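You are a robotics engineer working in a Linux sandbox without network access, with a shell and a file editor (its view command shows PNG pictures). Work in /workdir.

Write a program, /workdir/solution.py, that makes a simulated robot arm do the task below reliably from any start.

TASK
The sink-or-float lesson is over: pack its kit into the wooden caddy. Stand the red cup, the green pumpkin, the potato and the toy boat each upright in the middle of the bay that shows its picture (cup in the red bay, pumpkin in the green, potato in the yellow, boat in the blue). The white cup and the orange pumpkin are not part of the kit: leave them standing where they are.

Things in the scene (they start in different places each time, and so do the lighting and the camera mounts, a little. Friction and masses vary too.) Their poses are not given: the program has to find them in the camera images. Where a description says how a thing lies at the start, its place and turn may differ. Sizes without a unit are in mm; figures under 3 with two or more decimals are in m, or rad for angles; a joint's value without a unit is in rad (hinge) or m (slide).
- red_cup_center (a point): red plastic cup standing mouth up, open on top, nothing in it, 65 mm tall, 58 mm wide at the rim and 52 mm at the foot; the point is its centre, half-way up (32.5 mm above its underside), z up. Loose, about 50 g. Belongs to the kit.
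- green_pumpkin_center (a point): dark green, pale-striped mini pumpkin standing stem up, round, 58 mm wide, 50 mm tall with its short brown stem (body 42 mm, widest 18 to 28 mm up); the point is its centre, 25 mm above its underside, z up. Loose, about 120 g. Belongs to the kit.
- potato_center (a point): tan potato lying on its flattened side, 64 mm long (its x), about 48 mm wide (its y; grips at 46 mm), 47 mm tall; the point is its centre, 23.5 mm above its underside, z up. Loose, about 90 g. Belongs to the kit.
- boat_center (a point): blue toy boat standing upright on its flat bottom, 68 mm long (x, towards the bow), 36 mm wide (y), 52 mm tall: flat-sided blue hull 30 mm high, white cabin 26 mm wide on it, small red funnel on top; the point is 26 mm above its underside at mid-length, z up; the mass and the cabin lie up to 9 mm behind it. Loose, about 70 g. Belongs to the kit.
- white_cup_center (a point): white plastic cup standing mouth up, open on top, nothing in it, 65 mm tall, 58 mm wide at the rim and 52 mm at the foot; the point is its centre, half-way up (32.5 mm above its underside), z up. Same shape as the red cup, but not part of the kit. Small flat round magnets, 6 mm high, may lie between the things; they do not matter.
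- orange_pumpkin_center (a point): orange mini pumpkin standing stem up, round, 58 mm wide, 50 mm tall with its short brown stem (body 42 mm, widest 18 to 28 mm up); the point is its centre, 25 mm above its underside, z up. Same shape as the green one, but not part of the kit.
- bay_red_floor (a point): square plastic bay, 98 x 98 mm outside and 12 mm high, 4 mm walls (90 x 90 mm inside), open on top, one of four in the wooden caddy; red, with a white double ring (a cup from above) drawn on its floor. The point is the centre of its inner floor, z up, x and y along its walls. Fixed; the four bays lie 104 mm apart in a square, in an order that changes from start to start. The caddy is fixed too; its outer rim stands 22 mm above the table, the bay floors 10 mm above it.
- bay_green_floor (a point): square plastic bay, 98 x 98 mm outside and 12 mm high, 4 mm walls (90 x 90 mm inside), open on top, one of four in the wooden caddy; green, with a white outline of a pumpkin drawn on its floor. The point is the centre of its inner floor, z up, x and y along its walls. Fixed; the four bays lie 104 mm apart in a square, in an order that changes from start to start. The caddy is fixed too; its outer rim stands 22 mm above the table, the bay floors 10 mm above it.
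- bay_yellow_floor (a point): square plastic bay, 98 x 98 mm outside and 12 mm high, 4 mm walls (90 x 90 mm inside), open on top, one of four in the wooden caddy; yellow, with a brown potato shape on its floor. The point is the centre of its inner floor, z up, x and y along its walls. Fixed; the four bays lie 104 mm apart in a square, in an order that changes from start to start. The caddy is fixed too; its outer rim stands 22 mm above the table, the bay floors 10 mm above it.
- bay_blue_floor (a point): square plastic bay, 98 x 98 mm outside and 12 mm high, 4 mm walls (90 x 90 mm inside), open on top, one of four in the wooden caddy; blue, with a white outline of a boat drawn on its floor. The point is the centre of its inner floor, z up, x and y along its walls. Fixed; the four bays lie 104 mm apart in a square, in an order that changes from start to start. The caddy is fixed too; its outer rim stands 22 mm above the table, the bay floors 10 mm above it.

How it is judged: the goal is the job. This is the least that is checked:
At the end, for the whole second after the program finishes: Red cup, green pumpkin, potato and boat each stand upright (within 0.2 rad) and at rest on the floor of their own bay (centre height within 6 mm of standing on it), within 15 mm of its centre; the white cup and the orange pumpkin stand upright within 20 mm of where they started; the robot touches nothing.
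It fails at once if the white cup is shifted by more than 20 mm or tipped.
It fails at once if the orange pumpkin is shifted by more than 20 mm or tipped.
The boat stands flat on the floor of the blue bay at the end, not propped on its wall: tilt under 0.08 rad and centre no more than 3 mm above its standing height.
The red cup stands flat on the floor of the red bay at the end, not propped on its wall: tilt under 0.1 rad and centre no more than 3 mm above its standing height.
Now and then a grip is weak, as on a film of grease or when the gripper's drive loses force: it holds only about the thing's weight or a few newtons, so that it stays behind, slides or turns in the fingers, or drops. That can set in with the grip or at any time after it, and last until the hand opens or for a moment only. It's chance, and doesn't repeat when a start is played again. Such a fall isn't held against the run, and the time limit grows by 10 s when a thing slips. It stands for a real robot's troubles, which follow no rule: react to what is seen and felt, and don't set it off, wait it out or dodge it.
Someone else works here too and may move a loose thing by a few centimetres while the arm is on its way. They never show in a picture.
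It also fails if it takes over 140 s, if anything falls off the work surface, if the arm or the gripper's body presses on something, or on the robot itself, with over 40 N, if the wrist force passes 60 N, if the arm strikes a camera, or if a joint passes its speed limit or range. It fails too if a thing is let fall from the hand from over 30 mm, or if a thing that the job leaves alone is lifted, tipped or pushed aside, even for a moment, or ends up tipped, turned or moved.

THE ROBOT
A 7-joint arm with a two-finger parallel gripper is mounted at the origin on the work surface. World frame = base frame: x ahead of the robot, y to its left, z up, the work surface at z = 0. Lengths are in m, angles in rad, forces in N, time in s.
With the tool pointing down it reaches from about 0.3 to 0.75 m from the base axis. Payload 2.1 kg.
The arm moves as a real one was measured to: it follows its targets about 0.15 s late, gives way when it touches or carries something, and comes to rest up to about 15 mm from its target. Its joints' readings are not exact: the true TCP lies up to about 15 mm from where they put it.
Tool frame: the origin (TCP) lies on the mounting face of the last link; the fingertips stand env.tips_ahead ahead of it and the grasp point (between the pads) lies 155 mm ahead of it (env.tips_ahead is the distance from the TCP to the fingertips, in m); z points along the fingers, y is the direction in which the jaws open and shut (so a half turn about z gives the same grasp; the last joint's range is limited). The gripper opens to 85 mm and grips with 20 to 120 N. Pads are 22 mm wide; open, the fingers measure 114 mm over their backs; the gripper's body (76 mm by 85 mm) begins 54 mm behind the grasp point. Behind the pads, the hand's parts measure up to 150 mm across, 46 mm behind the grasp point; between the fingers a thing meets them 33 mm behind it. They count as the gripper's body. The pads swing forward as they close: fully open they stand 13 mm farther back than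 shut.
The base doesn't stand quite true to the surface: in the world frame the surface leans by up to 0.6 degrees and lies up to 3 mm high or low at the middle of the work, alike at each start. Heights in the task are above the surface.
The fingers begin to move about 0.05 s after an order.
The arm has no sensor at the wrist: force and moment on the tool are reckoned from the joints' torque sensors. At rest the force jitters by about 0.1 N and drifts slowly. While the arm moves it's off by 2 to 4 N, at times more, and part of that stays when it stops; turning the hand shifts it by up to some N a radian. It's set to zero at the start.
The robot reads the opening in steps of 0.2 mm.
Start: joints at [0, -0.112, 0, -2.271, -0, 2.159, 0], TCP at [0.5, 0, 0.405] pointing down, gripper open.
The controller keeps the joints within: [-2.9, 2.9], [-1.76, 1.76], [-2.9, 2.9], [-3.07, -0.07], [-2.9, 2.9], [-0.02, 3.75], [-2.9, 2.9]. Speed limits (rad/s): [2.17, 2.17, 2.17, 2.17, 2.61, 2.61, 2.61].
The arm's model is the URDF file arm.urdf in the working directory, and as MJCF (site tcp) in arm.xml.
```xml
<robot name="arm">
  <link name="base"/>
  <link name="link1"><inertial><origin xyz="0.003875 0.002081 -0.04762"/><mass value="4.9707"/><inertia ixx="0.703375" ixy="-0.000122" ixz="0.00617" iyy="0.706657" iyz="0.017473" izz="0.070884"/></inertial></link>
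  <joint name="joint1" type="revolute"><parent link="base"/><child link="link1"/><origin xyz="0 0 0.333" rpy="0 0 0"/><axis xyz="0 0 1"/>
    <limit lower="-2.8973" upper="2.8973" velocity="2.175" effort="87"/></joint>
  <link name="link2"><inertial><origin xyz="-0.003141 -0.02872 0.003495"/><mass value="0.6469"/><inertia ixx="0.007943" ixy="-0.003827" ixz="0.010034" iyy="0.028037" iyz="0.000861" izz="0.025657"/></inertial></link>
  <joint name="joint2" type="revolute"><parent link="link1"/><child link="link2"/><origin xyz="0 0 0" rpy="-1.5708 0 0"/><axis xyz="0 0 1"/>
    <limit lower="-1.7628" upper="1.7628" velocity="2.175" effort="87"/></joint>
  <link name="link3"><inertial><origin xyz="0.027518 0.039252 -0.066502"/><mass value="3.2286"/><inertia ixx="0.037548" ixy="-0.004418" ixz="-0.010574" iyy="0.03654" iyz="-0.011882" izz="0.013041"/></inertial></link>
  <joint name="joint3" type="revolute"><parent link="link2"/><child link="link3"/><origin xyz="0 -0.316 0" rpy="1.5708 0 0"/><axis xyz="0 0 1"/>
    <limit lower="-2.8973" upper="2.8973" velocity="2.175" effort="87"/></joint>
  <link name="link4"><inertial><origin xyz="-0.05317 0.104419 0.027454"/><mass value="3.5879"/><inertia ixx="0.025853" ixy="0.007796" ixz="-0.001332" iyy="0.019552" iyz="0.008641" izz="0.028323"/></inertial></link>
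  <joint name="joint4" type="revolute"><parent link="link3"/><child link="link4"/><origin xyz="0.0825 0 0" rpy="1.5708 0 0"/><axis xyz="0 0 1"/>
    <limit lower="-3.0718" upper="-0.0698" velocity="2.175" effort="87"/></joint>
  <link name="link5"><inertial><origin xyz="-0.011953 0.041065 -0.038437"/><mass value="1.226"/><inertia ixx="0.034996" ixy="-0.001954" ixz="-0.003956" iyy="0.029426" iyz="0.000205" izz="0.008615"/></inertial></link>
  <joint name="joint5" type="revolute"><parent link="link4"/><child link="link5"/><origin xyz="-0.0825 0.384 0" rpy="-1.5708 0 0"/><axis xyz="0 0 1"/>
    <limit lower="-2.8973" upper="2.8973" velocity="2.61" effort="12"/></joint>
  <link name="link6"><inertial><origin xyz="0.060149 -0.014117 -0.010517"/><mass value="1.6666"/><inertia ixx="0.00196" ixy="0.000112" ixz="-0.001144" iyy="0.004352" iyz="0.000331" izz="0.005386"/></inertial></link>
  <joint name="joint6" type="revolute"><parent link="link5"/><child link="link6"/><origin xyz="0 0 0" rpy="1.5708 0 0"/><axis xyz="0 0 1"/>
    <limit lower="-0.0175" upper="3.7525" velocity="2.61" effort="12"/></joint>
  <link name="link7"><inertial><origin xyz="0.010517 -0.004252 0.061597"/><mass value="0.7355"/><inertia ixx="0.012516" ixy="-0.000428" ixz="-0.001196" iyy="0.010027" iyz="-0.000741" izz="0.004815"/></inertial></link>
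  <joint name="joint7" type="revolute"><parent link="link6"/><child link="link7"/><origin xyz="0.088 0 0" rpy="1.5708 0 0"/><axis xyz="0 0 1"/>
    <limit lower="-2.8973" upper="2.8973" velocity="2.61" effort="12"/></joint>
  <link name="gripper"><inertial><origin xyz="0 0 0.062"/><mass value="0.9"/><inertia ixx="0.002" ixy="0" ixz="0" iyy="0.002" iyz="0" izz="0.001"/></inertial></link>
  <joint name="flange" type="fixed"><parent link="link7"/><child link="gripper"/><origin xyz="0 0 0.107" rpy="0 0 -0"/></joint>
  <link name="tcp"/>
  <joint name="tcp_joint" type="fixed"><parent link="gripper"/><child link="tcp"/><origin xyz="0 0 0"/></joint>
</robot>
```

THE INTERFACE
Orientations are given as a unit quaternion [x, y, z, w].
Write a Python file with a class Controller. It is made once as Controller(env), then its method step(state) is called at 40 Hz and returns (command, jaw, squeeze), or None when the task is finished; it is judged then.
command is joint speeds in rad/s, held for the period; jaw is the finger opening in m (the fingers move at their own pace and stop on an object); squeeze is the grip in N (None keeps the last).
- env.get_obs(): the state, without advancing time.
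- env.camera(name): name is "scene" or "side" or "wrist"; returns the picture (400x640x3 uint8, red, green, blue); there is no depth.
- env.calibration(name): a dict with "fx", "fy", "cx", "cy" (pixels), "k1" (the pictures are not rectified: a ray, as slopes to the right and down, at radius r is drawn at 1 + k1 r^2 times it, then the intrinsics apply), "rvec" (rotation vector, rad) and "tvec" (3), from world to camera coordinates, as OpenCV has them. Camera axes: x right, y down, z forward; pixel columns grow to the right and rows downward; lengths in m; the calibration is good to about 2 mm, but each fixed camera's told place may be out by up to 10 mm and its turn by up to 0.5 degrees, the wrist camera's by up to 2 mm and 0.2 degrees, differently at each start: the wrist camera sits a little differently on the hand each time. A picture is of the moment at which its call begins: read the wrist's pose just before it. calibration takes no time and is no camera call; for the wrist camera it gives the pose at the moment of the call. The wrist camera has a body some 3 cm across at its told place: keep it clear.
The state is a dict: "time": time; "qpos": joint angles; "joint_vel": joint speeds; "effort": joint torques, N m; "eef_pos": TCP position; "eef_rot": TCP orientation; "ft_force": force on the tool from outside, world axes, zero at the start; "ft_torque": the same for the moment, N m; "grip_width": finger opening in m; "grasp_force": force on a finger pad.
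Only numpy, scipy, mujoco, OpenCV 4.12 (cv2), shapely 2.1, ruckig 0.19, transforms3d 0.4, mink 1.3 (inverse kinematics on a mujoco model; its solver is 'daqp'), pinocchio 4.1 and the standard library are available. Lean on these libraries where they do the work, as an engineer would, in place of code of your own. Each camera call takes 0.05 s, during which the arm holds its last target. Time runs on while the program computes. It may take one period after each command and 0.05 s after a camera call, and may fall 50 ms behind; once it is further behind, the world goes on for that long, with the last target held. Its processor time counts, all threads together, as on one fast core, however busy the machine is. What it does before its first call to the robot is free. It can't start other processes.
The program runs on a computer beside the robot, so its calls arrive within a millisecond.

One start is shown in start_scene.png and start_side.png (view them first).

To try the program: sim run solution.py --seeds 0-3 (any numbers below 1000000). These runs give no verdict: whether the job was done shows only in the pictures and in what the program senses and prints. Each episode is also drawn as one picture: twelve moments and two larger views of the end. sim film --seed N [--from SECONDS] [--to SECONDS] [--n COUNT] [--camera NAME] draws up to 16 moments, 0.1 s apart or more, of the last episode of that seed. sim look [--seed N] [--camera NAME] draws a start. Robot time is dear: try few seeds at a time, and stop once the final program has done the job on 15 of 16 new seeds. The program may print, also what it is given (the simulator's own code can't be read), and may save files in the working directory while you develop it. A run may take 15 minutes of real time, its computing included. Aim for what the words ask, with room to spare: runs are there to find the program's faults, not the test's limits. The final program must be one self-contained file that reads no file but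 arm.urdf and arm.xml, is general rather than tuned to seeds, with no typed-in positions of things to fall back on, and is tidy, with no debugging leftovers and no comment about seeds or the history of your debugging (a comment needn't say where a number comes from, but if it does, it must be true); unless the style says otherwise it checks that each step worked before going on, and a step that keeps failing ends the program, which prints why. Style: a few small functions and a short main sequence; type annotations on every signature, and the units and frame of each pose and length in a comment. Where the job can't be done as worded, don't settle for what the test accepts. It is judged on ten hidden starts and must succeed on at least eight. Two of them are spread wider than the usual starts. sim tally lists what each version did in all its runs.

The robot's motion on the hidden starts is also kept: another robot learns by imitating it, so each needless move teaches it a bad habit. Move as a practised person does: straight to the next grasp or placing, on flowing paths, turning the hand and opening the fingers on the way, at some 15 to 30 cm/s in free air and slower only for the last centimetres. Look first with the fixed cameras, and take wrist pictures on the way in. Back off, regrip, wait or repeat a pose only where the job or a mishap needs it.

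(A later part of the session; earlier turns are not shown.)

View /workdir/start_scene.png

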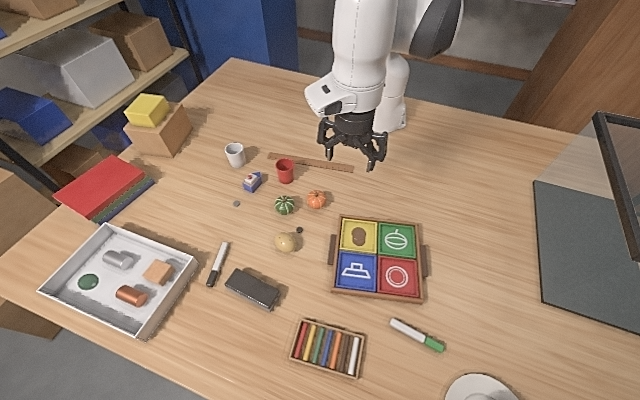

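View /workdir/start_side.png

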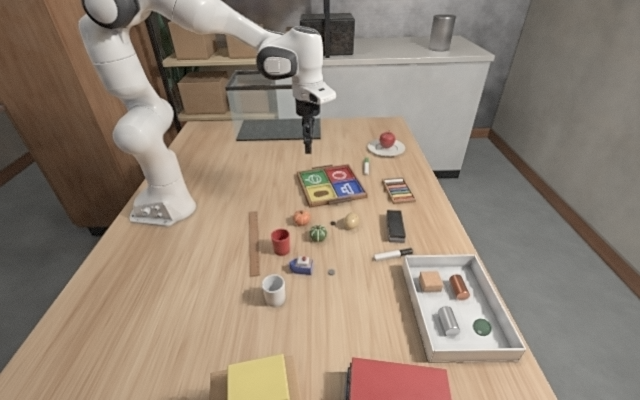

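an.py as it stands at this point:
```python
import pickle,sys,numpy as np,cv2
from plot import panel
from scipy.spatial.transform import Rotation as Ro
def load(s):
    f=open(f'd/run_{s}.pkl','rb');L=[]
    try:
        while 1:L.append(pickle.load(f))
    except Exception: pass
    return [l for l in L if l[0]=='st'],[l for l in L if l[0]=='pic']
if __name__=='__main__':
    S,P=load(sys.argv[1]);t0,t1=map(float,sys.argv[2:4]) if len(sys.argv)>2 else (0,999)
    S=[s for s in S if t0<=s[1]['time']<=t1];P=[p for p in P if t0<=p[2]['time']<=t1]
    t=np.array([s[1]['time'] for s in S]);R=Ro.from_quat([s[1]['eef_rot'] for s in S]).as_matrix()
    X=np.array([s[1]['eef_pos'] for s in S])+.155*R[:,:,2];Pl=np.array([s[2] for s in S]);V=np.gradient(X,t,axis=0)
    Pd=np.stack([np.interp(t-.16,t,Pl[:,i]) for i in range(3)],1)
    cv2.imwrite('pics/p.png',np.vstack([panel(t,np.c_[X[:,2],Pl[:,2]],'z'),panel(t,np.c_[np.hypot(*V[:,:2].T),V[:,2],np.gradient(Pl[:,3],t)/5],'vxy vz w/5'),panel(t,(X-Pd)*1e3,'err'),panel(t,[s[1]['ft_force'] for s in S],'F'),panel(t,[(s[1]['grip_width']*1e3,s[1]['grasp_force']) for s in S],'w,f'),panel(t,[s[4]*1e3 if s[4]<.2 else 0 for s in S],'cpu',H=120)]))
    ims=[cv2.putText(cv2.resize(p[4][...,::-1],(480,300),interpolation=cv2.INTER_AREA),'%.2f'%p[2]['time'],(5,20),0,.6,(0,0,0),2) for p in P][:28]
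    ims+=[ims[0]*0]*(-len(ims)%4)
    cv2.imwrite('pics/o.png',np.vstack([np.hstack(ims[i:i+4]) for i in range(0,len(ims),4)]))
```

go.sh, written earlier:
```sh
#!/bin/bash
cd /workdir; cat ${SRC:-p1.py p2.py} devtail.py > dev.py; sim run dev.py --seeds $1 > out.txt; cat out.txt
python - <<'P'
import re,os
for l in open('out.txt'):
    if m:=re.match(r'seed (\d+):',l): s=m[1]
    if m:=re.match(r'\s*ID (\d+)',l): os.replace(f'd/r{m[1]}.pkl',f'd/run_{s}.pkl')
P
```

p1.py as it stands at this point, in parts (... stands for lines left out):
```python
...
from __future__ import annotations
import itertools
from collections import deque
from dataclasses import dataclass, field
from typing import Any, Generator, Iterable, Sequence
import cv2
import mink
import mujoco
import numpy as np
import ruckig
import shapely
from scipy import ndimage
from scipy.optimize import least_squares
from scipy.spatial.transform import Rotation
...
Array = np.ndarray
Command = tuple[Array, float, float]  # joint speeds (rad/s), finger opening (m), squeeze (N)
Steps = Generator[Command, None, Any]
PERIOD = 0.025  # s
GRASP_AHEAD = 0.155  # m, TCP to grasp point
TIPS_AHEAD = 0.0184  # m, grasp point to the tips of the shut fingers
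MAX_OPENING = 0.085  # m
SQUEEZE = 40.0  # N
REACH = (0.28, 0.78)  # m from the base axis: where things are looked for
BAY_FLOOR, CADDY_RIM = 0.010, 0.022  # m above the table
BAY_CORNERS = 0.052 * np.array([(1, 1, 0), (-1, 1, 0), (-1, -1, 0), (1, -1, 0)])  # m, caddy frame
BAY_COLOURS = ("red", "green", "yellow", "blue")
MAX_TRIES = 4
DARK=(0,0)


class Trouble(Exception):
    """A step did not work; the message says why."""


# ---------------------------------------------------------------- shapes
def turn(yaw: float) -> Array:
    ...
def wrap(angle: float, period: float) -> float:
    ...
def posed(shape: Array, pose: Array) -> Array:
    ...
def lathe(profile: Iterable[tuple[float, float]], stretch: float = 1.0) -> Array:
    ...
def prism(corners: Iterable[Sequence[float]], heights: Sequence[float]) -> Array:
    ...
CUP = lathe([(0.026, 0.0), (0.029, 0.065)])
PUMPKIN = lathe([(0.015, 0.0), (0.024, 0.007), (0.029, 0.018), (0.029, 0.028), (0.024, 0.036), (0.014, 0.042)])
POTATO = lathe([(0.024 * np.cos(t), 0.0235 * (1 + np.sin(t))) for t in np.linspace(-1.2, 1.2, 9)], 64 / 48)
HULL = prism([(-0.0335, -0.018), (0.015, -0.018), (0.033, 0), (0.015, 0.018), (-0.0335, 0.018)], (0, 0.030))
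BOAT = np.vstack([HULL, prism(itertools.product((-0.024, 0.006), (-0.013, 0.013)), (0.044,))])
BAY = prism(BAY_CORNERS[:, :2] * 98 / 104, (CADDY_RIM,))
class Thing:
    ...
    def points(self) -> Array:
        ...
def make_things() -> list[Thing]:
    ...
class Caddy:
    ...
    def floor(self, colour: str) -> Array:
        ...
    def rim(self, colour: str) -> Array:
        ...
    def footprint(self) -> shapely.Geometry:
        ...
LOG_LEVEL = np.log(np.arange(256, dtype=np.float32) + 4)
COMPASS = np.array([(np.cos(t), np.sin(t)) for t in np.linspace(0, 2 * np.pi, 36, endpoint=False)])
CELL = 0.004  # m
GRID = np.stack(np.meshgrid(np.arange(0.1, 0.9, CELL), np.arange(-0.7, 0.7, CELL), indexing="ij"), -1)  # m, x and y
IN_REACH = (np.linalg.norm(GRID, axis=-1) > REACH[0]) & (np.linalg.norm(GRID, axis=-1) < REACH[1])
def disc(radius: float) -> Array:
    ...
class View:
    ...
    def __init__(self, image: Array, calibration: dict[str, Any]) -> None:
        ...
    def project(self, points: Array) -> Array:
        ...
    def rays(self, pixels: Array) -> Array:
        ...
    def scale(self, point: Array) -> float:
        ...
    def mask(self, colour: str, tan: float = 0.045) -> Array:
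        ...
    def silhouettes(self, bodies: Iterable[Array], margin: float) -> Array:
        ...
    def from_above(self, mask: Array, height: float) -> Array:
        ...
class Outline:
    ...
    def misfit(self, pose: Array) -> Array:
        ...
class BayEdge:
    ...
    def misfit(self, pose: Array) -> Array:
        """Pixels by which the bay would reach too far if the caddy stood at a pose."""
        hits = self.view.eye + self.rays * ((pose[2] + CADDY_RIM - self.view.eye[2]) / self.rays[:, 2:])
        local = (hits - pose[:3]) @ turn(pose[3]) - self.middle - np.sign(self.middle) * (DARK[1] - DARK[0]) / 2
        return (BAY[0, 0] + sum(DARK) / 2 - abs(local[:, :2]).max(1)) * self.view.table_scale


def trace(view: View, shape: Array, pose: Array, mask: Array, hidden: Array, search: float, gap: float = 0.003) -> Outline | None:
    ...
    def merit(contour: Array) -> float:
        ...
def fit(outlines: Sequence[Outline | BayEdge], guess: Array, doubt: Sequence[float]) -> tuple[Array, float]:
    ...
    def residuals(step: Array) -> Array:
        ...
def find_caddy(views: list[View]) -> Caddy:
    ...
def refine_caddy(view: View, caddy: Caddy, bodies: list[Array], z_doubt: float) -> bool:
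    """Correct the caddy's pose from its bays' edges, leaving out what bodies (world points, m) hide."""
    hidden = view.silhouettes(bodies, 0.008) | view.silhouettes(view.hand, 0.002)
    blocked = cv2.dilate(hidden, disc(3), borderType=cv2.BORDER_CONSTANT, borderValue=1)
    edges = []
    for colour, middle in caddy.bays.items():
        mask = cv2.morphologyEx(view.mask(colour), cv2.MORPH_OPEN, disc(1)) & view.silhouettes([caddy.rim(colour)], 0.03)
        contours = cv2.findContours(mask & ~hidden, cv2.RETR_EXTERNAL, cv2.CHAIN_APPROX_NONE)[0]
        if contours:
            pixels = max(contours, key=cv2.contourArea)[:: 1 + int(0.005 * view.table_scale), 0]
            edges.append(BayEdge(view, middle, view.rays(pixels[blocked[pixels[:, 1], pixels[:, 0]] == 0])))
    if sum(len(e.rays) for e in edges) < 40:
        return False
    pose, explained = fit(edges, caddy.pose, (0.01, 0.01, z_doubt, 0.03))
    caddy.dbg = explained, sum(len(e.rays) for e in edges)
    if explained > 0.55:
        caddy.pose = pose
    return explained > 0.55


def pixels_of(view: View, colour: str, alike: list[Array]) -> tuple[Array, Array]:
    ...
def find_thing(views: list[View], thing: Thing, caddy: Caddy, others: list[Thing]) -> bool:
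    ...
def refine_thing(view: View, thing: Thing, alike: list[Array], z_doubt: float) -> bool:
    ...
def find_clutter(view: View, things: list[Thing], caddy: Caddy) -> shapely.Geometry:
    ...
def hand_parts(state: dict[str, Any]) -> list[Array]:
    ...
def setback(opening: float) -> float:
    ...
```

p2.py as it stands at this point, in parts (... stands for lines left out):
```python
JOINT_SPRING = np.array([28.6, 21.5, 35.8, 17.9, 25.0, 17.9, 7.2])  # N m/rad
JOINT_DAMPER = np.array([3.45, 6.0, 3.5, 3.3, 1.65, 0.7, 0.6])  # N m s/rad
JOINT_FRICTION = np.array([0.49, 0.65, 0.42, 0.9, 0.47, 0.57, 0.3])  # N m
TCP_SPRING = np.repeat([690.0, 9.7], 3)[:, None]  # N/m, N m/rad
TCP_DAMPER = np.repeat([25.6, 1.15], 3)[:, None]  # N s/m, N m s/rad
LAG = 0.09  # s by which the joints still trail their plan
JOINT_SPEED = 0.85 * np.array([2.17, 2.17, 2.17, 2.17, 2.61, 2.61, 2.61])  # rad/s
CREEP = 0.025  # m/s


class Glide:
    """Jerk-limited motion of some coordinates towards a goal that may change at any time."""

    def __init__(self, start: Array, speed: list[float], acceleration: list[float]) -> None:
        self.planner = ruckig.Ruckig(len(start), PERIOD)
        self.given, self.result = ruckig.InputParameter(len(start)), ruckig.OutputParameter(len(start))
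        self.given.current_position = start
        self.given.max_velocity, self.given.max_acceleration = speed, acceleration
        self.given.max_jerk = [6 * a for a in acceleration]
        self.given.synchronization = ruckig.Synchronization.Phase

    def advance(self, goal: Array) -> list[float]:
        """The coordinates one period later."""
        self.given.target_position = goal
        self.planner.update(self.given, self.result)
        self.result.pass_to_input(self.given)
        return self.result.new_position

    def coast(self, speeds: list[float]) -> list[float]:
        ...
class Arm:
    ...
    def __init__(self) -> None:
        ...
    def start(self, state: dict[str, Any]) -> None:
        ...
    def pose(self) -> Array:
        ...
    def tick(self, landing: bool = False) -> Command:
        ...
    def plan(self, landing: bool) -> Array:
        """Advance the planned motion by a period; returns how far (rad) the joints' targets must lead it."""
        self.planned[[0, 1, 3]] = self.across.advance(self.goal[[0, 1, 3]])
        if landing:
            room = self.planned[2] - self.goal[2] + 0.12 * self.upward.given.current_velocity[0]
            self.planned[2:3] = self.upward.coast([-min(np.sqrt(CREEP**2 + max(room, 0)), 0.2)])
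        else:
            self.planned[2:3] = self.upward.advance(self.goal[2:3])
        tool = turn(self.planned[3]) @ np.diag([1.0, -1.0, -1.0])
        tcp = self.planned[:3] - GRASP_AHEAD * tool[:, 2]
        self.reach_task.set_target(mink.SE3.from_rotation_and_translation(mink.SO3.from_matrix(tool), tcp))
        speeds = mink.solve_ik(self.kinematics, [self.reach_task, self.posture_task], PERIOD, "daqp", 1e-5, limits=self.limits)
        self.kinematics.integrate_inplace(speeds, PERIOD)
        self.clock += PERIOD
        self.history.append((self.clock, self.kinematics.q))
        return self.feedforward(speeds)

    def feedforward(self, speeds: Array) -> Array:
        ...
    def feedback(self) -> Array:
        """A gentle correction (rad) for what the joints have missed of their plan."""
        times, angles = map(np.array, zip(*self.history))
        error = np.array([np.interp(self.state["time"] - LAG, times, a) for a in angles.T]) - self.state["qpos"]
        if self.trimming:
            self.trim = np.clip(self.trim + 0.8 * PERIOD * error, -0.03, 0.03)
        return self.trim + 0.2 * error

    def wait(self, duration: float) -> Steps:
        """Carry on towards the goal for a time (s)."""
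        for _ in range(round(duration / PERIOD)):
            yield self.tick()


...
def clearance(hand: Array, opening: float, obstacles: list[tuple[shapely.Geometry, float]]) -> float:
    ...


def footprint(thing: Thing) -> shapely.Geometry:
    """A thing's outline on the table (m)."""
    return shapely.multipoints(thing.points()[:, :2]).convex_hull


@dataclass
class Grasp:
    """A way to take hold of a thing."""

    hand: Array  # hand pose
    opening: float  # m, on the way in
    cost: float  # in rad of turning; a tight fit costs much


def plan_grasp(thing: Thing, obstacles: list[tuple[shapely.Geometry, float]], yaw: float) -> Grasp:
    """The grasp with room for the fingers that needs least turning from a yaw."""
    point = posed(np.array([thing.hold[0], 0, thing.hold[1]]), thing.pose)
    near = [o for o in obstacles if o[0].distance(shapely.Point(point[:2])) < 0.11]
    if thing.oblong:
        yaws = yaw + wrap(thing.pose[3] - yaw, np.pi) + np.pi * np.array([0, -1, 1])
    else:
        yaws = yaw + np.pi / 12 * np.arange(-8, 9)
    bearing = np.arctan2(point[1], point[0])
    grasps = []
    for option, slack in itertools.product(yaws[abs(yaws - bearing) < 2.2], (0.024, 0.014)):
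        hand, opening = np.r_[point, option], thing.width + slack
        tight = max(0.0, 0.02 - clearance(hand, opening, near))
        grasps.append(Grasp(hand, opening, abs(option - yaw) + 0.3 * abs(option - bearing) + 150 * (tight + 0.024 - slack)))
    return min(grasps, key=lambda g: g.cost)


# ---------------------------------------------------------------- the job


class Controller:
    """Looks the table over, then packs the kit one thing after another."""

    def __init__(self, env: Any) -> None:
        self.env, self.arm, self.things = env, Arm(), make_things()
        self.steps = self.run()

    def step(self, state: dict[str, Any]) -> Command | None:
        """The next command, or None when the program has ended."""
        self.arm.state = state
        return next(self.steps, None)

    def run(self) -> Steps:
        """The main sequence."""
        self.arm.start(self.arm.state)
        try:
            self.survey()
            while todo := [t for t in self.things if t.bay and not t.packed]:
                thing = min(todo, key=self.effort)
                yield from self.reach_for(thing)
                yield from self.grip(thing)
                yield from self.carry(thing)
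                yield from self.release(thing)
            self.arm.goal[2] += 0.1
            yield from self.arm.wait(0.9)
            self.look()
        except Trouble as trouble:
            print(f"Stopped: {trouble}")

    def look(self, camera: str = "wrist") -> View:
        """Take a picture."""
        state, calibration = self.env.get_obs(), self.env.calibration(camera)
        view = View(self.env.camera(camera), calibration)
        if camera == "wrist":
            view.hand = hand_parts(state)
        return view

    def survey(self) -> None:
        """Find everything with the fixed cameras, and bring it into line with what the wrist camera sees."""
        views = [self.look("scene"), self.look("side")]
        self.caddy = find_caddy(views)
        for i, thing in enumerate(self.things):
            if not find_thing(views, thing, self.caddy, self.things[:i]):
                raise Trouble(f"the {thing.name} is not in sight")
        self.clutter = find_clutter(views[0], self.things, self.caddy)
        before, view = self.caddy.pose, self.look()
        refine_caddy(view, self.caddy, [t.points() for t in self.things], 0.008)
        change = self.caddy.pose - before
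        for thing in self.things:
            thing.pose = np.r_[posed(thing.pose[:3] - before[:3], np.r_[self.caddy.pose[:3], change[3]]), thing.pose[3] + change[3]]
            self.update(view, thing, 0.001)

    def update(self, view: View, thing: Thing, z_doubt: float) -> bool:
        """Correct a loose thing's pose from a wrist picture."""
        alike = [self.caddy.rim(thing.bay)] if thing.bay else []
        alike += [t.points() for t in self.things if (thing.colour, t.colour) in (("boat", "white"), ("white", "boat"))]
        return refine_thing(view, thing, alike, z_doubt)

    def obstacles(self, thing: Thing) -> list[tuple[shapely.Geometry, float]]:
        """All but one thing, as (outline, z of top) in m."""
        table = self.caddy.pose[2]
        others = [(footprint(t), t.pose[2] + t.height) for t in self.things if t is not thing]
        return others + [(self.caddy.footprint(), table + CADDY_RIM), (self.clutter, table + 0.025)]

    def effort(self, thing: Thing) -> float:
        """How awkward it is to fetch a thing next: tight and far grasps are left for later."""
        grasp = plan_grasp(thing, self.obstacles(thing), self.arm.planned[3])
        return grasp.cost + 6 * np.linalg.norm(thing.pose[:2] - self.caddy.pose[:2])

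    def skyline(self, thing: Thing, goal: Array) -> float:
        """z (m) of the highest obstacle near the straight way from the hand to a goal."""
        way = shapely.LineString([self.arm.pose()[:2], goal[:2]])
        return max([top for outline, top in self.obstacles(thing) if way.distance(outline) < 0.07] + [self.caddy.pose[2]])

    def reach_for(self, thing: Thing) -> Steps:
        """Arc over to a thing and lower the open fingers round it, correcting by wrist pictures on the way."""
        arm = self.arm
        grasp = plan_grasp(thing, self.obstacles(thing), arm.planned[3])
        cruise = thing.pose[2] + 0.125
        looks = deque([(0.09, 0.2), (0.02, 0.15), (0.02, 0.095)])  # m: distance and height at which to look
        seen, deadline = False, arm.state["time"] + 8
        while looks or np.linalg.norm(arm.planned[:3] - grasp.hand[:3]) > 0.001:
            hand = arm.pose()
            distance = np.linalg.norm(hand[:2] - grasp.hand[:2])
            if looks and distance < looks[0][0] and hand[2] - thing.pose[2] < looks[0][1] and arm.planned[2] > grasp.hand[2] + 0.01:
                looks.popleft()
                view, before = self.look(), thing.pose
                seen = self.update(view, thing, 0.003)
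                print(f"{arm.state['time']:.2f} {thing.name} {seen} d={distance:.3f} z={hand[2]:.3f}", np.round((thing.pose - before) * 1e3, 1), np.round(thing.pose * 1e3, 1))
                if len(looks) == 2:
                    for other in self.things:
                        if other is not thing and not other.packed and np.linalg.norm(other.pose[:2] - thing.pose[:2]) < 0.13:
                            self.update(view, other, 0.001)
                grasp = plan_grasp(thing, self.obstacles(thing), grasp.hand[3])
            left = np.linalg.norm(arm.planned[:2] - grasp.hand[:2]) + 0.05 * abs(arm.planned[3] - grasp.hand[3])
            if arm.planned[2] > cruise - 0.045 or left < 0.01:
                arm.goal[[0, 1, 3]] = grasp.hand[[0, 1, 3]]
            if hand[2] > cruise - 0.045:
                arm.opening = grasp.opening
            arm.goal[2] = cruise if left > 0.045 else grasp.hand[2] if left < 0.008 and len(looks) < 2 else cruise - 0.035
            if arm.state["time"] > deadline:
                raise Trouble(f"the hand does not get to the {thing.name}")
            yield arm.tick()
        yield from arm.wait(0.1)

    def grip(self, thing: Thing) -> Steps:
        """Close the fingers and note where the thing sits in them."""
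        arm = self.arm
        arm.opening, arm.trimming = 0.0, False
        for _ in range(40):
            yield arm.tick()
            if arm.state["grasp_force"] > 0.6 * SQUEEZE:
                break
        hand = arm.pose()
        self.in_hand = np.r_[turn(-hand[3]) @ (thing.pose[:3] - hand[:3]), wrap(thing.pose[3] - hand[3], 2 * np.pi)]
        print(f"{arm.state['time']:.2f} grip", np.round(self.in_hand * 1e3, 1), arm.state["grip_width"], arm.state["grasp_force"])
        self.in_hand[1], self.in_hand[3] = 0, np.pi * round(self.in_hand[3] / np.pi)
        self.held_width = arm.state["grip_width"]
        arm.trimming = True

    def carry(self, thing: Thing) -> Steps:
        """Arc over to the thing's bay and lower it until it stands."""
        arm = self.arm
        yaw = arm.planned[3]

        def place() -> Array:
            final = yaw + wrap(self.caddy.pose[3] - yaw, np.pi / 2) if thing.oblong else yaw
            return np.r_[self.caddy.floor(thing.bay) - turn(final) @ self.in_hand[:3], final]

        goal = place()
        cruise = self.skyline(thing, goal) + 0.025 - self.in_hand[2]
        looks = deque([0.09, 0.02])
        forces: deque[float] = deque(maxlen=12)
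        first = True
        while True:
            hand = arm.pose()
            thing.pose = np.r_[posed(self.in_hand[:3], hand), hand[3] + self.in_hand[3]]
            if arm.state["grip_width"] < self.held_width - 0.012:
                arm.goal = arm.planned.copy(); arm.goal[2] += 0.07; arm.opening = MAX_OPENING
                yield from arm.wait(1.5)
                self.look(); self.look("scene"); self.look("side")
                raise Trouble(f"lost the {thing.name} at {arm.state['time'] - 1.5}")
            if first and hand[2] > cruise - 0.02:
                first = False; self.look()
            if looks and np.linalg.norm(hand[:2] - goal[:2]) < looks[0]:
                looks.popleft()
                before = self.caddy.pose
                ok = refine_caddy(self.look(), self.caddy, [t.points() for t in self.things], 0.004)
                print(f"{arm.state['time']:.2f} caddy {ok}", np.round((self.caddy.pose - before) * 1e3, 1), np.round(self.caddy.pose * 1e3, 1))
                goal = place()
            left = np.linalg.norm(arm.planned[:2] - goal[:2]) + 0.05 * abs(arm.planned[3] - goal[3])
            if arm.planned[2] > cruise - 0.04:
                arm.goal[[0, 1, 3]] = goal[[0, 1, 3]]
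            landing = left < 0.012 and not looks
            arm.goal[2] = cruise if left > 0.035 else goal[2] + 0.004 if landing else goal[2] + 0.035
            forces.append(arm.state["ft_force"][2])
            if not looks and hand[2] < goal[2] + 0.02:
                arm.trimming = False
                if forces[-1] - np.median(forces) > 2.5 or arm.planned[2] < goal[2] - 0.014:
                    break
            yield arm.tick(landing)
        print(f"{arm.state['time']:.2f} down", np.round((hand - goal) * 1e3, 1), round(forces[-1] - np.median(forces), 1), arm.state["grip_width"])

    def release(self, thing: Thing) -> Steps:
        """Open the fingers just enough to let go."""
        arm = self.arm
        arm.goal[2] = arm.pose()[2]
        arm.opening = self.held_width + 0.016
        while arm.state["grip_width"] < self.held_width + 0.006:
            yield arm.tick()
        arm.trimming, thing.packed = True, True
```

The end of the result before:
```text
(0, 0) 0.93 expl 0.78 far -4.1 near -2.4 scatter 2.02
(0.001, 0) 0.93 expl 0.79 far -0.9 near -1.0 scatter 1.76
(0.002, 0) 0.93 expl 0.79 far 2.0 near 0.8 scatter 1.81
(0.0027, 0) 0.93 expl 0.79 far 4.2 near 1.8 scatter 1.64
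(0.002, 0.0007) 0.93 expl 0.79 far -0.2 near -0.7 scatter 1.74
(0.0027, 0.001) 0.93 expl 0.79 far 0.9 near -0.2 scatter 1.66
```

```bash
cd /workdir; python - <<'E'
s=open('p1.py').read()
def rep(a,b):
    global s
    assert s.count(a)==1,a
    s=s.replace(a,b)
rep("\nDARK=(0,0)","")
rep(""" - np.sign(self.middle) * (DARK[1] - DARK[0]) / 2
        return (BAY[0, 0] + sum(DARK) / 2 - abs""","""+ 0.0007 * np.sign(self.middle)
        return (0.0503 - abs""".replace('+ 0.0007',' + 0.0007'))
rep('''if the caddy stood at a pose."""''','''if the caddy stood at a pose; its colour spills into the gaps."""''')
rep("if explained > 0.55:","if explained > 0.45:");rep("return explained > 0.55","return explained > 0.45")
open('p1.py','w').write(s)
s=open('p2.py').read()
a=s.index("    def advance(");b=s.index("class Arm")
s=s[:a]+'''    def advance(self, goal: Sequence[float], speed: float = 0.0) -> list[float]:
        """The coordinates one period later; they are to pass the goal at the given speed."""
        self.given.target_position, self.given.target_velocity = goal, [speed] * len(goal)
        self.planner.update(self.given, self.result)
        self.result.pass_to_input(self.given)
        return self.result.new_position

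    def coast(self, speed: float) -> list[float]:
        """The coordinates one period later, when heading for a speed instead of a goal."""
        self.given.control_interface = ruckig.ControlInterface.Velocity
        position = self.advance(self.given.current_position, speed)
        self.given.control_interface = ruckig.ControlInterface.Position
        return position


'''+s[b:]
rep('''        if landing:
            room = self.planned[2] - self.goal[2] + 0.12 * self.upward.given.current_velocity[0]
            self.planned[2:3] = self.upward.coast([-min(np.sqrt(CREEP**2 + max(room, 0)), 0.2)])
        else:
            self.planned[2:3] = self.upward.advance(self.goal[2:3])
''','''        if landing and self.planned[2] < self.goal[2] + 0.002:
            self.planned[2:3] = self.upward.coast(-CREEP)
        else:
            self.planned[2:3] = self.upward.advance(self.goal[2:3], -CREEP * landing)
''')
rep('''    def wait(self''','''    def gap(self, goal: Array) -> float:
        """How far (m) the planned motion still is from a hand pose, seen from above; turning counts too."""
        return float(np.linalg.norm(self.planned[:2] - goal[:2]) + 0.05 * abs(self.planned[3] - goal[3]))

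    def halting_place(self) -> Array:
        """The hand pose at which the arm can come to rest without turning back."""
        pose = self.planned.copy()
        pose[[0, 1, 3]] += 0.27 * np.array(self.across.given.current_velocity)
        return pose

    def wait(self''')
rep('''def plan_grasp(thing: Thing, obstacles: list[tuple[shapely.Geometry, float]], yaw: float) -> Grasp:
    """The grasp with room for the fingers that needs least turning from a yaw."""''','''def plan_grasp(thing: Thing, obstacles: list[tuple[shapely.Geometry, float]], yaw: float, max_yaw: float = 1.7) -> Grasp:
    """The grasp with room for the fingers that needs least turning from a yaw."""''')
rep('''    bearing = np.arctan2(point[1], point[0])\n''','')
rep("yaws[abs(yaws - bearing) < 2.2]","yaws[abs(yaws) < max_yaw]")
rep("0.3 * abs(option - bearing)","0.2 * abs(option)")
a=s.index("# ---------------------------------------------------------------- the job")
s=s[:a]+'''# ---------------------------------------------------------------- the job


class Controller:
    """Looks the table over, then packs the kit one thing after another."""

    def __init__(self, env: Any) -> None:
        self.env, self.arm, self.things = env, Arm(), make_things()
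        self.heights: list[Array] = []  # m: points of the table as the wrist camera saw them
        self.steps = self.run()

    def step(self, state: dict[str, Any]) -> Command | None:
        """The next command, or None when the program has ended."""
        self.arm.state = state
        return next(self.steps, None)

    def run(self) -> Steps:
        """The main sequence."""
        self.arm.start(self.arm.state)
        try:
            self.survey()
            while todo := [t for t in self.things if t.bay and not t.packed]:
                thing = min(todo, key=self.effort)
                try:
                    yield from self.reach_for(thing)
                    in_hand = yield from self.grip(thing)
                    yield from self.carry(thing, in_hand)
                    yield from self.rise(0.115)
                    self.look()
                except Trouble as trouble:
                    print(self.arm.state["time"], trouble)
                    self.arm.goal = self.arm.halting_place(); self.arm.goal[2] = .17; self.arm.opening = .085
                    yield from self.arm.wait(1.5)
                    self.look(); self.look("scene"); self.look("side")
                thing.packed = True
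            yield from self.arm.wait(0.3)
        except Trouble as trouble:
            print(f"Stopped: {trouble}")

    def look(self, camera: str = "wrist") -> View:
        """Take a picture."""
        state, calibration = self.env.get_obs(), self.env.calibration(camera)
        view = View(self.env.camera(camera), calibration)
        if camera == "wrist":
            view.hand = hand_parts(state)
        return view

    def survey(self) -> None:
        """Find everything with the fixed cameras, and bring it into line with what the wrist camera sees."""
        views = [self.look("scene"), self.look("side")]
        self.caddy = find_caddy(views)
        for i, thing in enumerate(self.things):
            if not find_thing(views, thing, self.caddy, self.things[:i]):
                raise Trouble(f"the {thing.name} is not in sight")
        self.clutter = find_clutter(views[0], self.things, self.caddy)
        before, view = self.caddy.pose, self.look()
        refine_caddy(view, self.caddy, [t.points() for t in self.things], 0.005)
        self.heights.append(self.caddy.pose[:3])
        shift = np.r_[self.caddy.pose[:3], self.caddy.pose[3] - before[3]]
        for thing in self.things:
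            thing.pose = np.r_[posed(thing.pose[:3] - before[:3], shift), thing.pose[3] + shift[3]]
            self.update(view, thing)

    def table(self, place: Array) -> float:
        """z (m) of the table at a place, going by the heights seen nearby."""
        seen = np.array(self.heights)
        weights = 1 / (0.1**2 + ((seen[:, :2] - place[:2]) ** 2).sum(1))
        return float(weights @ seen[:, 2] / weights.sum())

    def update(self, view: View, thing: Thing, z_doubt: float = 0.0005) -> bool:
        """Correct a loose thing's pose from a wrist picture."""
        alike = [self.caddy.rim(thing.bay)] if thing.bay else []
        alike += [t.points() for t in self.things if {thing.colour, t.colour} == {"boat", "white"}]
        thing.pose = np.r_[thing.pose[:2], self.table(thing.pose), thing.pose[3]]
        return refine_thing(view, thing, alike, z_doubt)

    def obstacles(self, thing: Thing | None) -> list[tuple[shapely.Geometry, float]]:
        """All but one thing, as (outline, z of top) in m."""
        table = self.caddy.pose[2]
        others = [(footprint(t), t.pose[2] + t.height) for t in self.things if t is not thing]
        return others + [(self.caddy.footprint(), table + CADDY_RIM), (self.clutter, table + 0.025)]

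    def effort(self, thing: Thing) -> float:
        """How awkward it is to fetch a thing next: tight and far grasps are left for later."""
        grasp = plan_grasp(thing, self.obstacles(thing), self.arm.planned[3])
        return grasp.cost + 6 * np.linalg.norm(thing.pose[:2] - self.caddy.pose[:2])

    def reach_for(self, thing: Thing) -> Steps:
        """Arc over to a thing and lower the open fingers round it, correcting by wrist pictures on the way."""
        arm = self.arm
        grasp = plan_grasp(thing, self.obstacles(thing), arm.planned[3])
        looks = deque([(0.08, 0.2), (0.02, 0.15), (0.02, 0.095)])  # m: distance and height at which to look
        forces: deque[float] = deque(maxlen=12)
        while looks or arm.gap(grasp.hand) > 0.001 or arm.pose()[2] > grasp.hand[2] + 0.004:
            hand = arm.pose()
            if looks and np.linalg.norm(hand[:2] - grasp.hand[:2]) < looks[0][0] and hand[2] - thing.pose[2] < looks[0][1]:
                looks.popleft()
                view, before = self.look(), thing.pose
                seen = self.update(view, thing, 0.001 if thing.colour == "tan" else 0.004)
                print(f"{arm.state['time']:.2f} {thing.name} {seen} z={hand[2]:.3f}", np.round((thing.pose - before) * 1e3, 1), np.round(thing.pose * 1e3, 1))
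                if not seen and len(looks) < 2:
                    raise Trouble(f"the {thing.name} is not under the hand")
                if seen and len(looks) < 2:
                    self.heights.append(thing.pose[:3])
                for other in self.things if looks else []:
                    if other is not thing and not other.packed and np.linalg.norm(other.pose[:2] - thing.pose[:2]) < 0.14:
                        self.update(view, other)
                grasp = plan_grasp(thing, self.obstacles(thing), grasp.hand[3], 2.0)
            arm.goal, arm.opening = grasp.hand.copy(), grasp.opening
            if arm.gap(grasp.hand) > 0.045:
                arm.goal[2] = thing.pose[2] + CRUISE
            elif arm.gap(grasp.hand) > 0.008 or len(looks) > 1:
                arm.goal[2] = thing.pose[2] + HOVER
            forces.append(arm.state["ft_force"][2])
            if forces[-1] - np.median(forces) > 8 and hand[2] > grasp.hand[2] + 0.008:
                raise Trouble(f"a finger met something on the way down to the {thing.name}")
            yield arm.tick()

    def grip(self, thing: Thing) -> Steps:
        """Close the fingers. Returns the thing's pose in the hand's frame."""
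        arm = self.arm
        arm.opening, arm.trimming = 0.0, False
        for _ in range(24):
            yield arm.tick()
            if arm.state["grasp_force"] > 0.6 * SQUEEZE:
                break
        hand, width, arm.trimming = arm.pose(), arm.state["grip_width"], True
        print(f"{arm.state['time']:.2f} grip", np.round(turn(-hand[3]) @ (thing.pose[:3] - hand[:3]) * 1e3, 1), width, arm.state["grasp_force"])
        if abs(width - thing.width) > 0.007 or arm.state["grasp_force"] < 0.6 * SQUEEZE:
            arm.opening = thing.width + 0.02
            yield from arm.wait(0.25)
            raise Trouble(f"no firm grip on the {thing.name}")
        along, _, below = turn(-hand[3]) @ (thing.pose[:3] - hand[:3])
        return np.array([along, 0, below, np.pi * round((thing.pose[3] - hand[3]) / np.pi)])

    def carry(self, thing: Thing, in_hand: Array) -> Steps:
        """Arc over to the thing's bay, as low as is safe, and set it down there."""
        arm, obstacles = self.arm, self.obstacles(thing)
        yaw, table = arm.planned[3], thing.pose[2]
        if thing.oblong:
            options = self.caddy.pose[3] + np.pi / 2 * np.arange(-1, 2)
            yaw = min(options[abs(options) < 1.9], key=lambda option: abs(option - yaw))
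        looks, under_way = deque([0.08, 0.025]), False  # m: distances at which to look
        while True:
            hand = self.follow(thing, in_hand)
            goal = np.r_[self.caddy.floor(thing.bay) - turn(yaw) @ in_hand[:3], yaw]
            if not looks and arm.gap(goal) < 0.02:
                break
            if looks and under_way and np.linalg.norm(hand[:2] - goal[:2]) < looks[0]:
                looks.popleft()
                before = self.caddy.pose
                ok = refine_caddy(self.look(), self.caddy, [t.points() for t in self.things], 0.001)
                print(f"{arm.state['time']:.2f} caddy {ok}", np.round((self.caddy.pose - before) * 1e3, 1), np.round(self.caddy.pose * 1e3, 1))
            ahead = hand[:2] + (goal[:2] - hand[:2]) * min(1, 0.04 / np.linalg.norm(goal[:2] - hand[:2]))
            under_way |= arm.planned[2] + in_hand[2] > max(table + 0.008, skyline(hand, ahead, obstacles) - 0.025)
            if under_way:
                arm.goal = goal
            arm.goal[2] = max(skyline(hand, goal, obstacles), table + CADDY_RIM) + 0.025 - in_hand[2]
            if INJECT and np.linalg.norm(goal[:2] - hand[:2]) < INJECT[thing.colour] and arm.opening == 0:
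                arm.opening = thing.width + .004
            if arm.opening > 0 and arm.state["grasp_force"] < 1: yield from arm.wait(.15); raise Trouble("dropped " + thing.name)
            yield arm.tick()
        yield from self.set_down(thing, in_hand, goal)

    def follow(self, thing: Thing, in_hand: Array) -> Array:
        """Check that the thing is still between the fingers and note where it is. Returns the hand's pose."""
        if self.arm.state["grip_width"] < thing.width - 0.012:
            raise Trouble(f"the {thing.name} slipped out of the fingers")
        hand = self.arm.pose()
        thing.pose = np.r_[posed(in_hand[:3], hand), hand[3] + in_hand[3]]
        return hand

    def set_down(self, thing: Thing, in_hand: Array, goal: Array) -> Steps:
        """Lower the thing until it is felt to stand, which should be with the hand at goal, and let go."""
        arm = self.arm
        arm.goal = goal + (0, 0, 0.006, 0)
        forces: deque[float] = deque(maxlen=12)
        while arm.planned[2] > goal[2] - 0.011:
            hand = self.follow(thing, in_hand)
            forces.append(arm.state["ft_force"][2])
            arm.trimming = hand[2] > goal[2] + 0.01
            if forces[-1] - np.median(forces) > (8 if arm.trimming else 2.5):
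                break
            yield arm.tick(landing=True)
        print(f"{arm.state['time']:.2f} down", np.round((hand - goal) * 1e3, 1), round(forces[-1] - np.median(forces), 1), arm.state["grip_width"])
        arm.goal[2], arm.opening = hand[2], thing.width + 0.014
        for _ in range(20):
            yield arm.tick()
            if arm.state["grip_width"] > thing.width + 0.003:
                break
        arm.trimming = True

    def rise(self, height: float) -> Steps:
        """Lift the open hand."""
        arm = self.arm
        arm.goal[2] = self.table(arm.planned) + CRUISE
        while arm.pose()[2] < arm.goal[2] - CRUISE + height:
            yield arm.tick()
'''
rep('''@dataclass
class Grasp''','''def skyline(start: Array, end: Array, obstacles: list[tuple[shapely.Geometry, float]]) -> float:
    """z (m) of the highest obstacle near the straight way between two places."""
    way = shapely.LineString([start[:2], end[:2]])
    return max((top for outline, top in obstacles if way.distance(outline) < 0.065), default=-1.0)


@dataclass
class Grasp''')
rep("CREEP = 0.025  # m/s","CREEP = 0.025  # m/s\nCRUISE, HOVER = 0.125, 0.09  # m above the table: grasp point of the empty hand on its way, and just before it dips\nINJECT = dict(red=.22,green=.25,boat=.2,tan=.28)")
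open('p2.py','w').write(s)
E
timeout 900 ./go.sh 0-1 | grep -v -e drawn
```

```text
seed 0: ran (27.47 s, 0.17 s of it while the program computed)
  peaks (forces smoothed over 0.04 s; joint_speed as a share of its limit): {'wrist_N': 9.46, 'joint_speed': 0.48}
  printed:
    ID 35278
    0.84 boat True z=0.187 [ -4.9   0.1   2.6 -11. ] [ 601.2 -120.5    1.7 3130. ]
    1.07 boat True z=0.144 [-2.5 -0.4 -1.1 -6.5] [ 598.7 -120.9    0.6 3123.5]
    1.34 boat True z=0.090 [-1.2  1.5 -0.1 -2.5] [ 597.5 -119.4    0.5 3121.1]
    1.89 grip [ -6.9   1.  -32.1] 0.035119 42.18583166599274
    3.3417 dropped boat
    6.59 green pumpkin True z=0.126 [ 0.   5.1  0.9 -0. ] [ 535.6 -214.1    1.5   42.9]
    6.84 green pumpkin True z=0.124 [-1.6 -0.3 -1.9 -0. ] [ 533.9 -214.3   -0.4   42.9]
    7.14 green pumpkin True z=0.090 [-0.8  1.3  0.   0. ] [ 533.1 -213.    -0.4   42.9]
    7.77 grip [ -0.4   0.3 -31.6] 0.056398000000000004 40.386692555621266
    9.6167 dropped green pumpkin
    13.74 red cup True z=0.124 [-20.6   2.7   5.2  -0. ] [ 559.3 -438.4    4.3   42.9]
    14.04 red cup True z=0.127 [-2.5  0.8 -1.4  0. ] [ 556.8 -437.6    2.9   42.9]
    14.42 red cup True z=0.095 [-0.8  1.6  0.6  0. ] [ 556.1 -436.     3.5   43. ]
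    14.99 grip [  1.8  -0.3 -54.1] 0.05709 42.53189398907125
    17.3917 dropped red cup
    20.74 potato True z=0.125 [-17.    2.2   1.4 -28.1] [ 599.5 -304.5    1.5 4894.2]
    21.02 potato True z=0.125 [-3.6  0.8 -0.1 -9.3] [ 595.9 -303.7    1.4 4884.8]
    21.37 potato True z=0.095 [-0.4  1.6  0.2  6.5] [ 595.5 -302.1    1.6 4891.3]
    22.04 grip [  0.2   0.1 -32.2] 0.045326 43.183152079582214
    24.2167 dropped potato
seed 1: ran (25.85 s, 0.12 s of it while the program computed)
  peaks (forces smoothed over 0.04 s; joint_speed as a share of its limit): {'wrist_N': 7.61, 'joint_speed': 0.49}
  printed:
    ID 98046
    0.80 potato True z=0.187 [-0.8 -1.2  0.  -3. ] [ 641.2   26.     1.2 3004.7]
    1.07 potato True z=0.138 [-1.3 -1.4 -0.2 28.3] [ 639.9   24.6    1.1 3033. ]
    1.32 potato True z=0.093 [-0.7  0.2 -0.  23.4] [ 639.3   24.8    1.1 3056.4]
    1.90 grip [ -0.9  -0.3 -32.7] 0.045326 42.437013387680054
    2.875 dropped potato
    6.03 green pumpkin True z=0.126 [ 4.9 -4.9  0.7  0. ] [ 628.2 -178.8    1.9   31.2]
    6.33 green pumpkin True z=0.126 [-1.5 -0.2 -5.6  0. ] [ 626.7 -179.    -3.6   31.3]
    6.62 green pumpkin True z=0.090 [-1.   1.2  1.2  0. ] [ 625.7 -177.8   -2.5   31.3]
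    7.22 grip [  0.4   0.6 -32.1] 0.056398000000000004 43.61632699146867
    8.625 dropped green pumpkin
    11.88 red cup True z=0.127 [-0.3 -3.5  0.9  0. ] [ 531.1 -297.9    2.1   31.3]
    12.18 red cup True z=0.127 [-3.4  1.1 -0.4  0. ] [ 527.7 -296.8    1.7   31.3]
    12.47 red cup True z=0.093 [-0.5  0.9 -0.5  0. ] [ 527.3 -295.9    1.2   31.3]
    12.97 grip [ -0.    0.6 -54.5] 0.05709 42.7800785209547
    14.825 dropped red cup
    18.48 boat True z=0.126 [ -11.9   -6.8    2.6 -187. ] [ 359.3 -397.6    3.9 2519.7]
    18.82 boat True z=0.129 [ -3.7   0.3  -0.6 -19.2] [ 355.6 -397.3    3.2 2500.5]
    19.15 boat True z=0.098 [-0.6  1.3  0.2 -3. ] [ 354.9 -396.     3.4 2497.5]
    19.82 grip [ -6.1  -0.  -32.3] 0.035119 41.85409426689148
    22.6 dropped boat
2 run
```

```bash
cd /workdir; cat > drops.py <<'E'
from an import *
ims=[]
for s in sys.argv[1:]:
    S,P=load(s)
    for i,p in enumerate(P):
        if p[1]=='scene' and i>0: ims.append(P[i-1][4][...,::-1])
ims+=[ims[0]*0]*(-len(ims)%3)
cv2.imwrite('pics/o.png',np.vstack([np.hstack(ims[i:i+3]) for i in range(0,len(ims),3)]))
E
python drops.py 0 1; sim tally
```

View /workdir/pics/o.png

```text
version 1, grab.py: 12 runs, on seeds 0-11; peak wrist force 0 N, highest fall 0 mm, largest shift of a thing to be left alone 0 mm
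version 2, grab.py: 12 runs, on seeds 0-11; peak wrist force 0 N, highest fall 0 mm, largest shift of a thing to be left alone 0 mm
version 3, grab.py: 12 runs, on seeds 0-11; peak wrist force 0 N, highest fall 0 mm, largest shift of a thing to be left alone 0 mm
version 4, dyn.py: 2 runs, on seeds 0-1; peak wrist force 2 N, highest fall 0 mm, largest shift of a thing to be left alone 0 mm
version 5, dev.py: 2 runs, on seeds 0-1; peak wrist force 32 N, highest fall 3 mm, largest shift of a thing to be left alone 0 mm
version 6, dev.py: 8 runs, on seeds 2-9; peak wrist force 40 N, highest fall 0 mm, largest shift of a thing to be left alone 0 mm
version 7, dev.py: 2 runs, on seeds 0-1; peak wrist force 10 N, highest fall 209 mm, largest shift of a thing to be left alone 4 mm
The program as it stands hasn't run.
```

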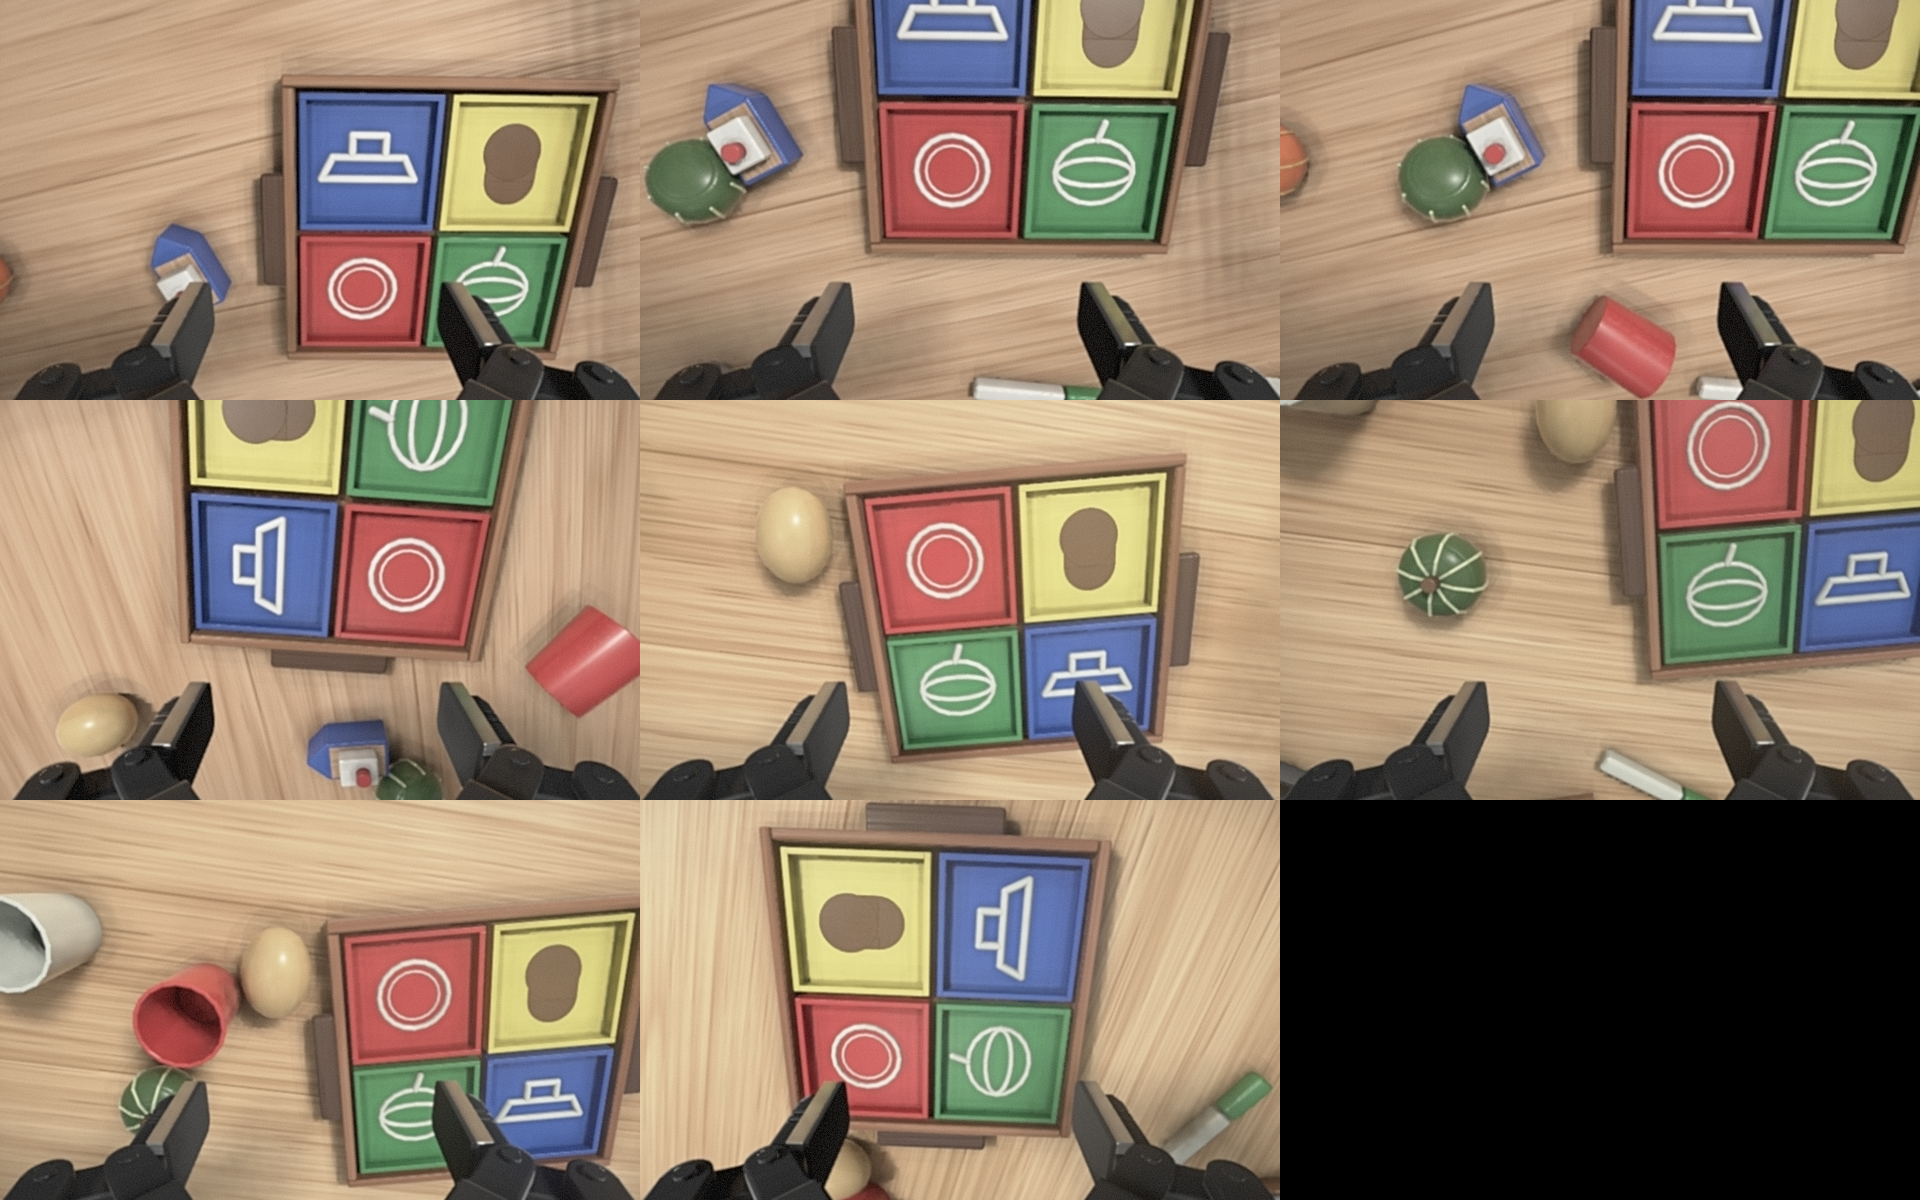

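```bash
cd /workdir; sim film --seed 1 --from 22 --to 24.5 --n 12 --camera side
```

```text
picture: /workdir/pics/part_0_1.png
```

View /workdir/pics/part_0_1.png

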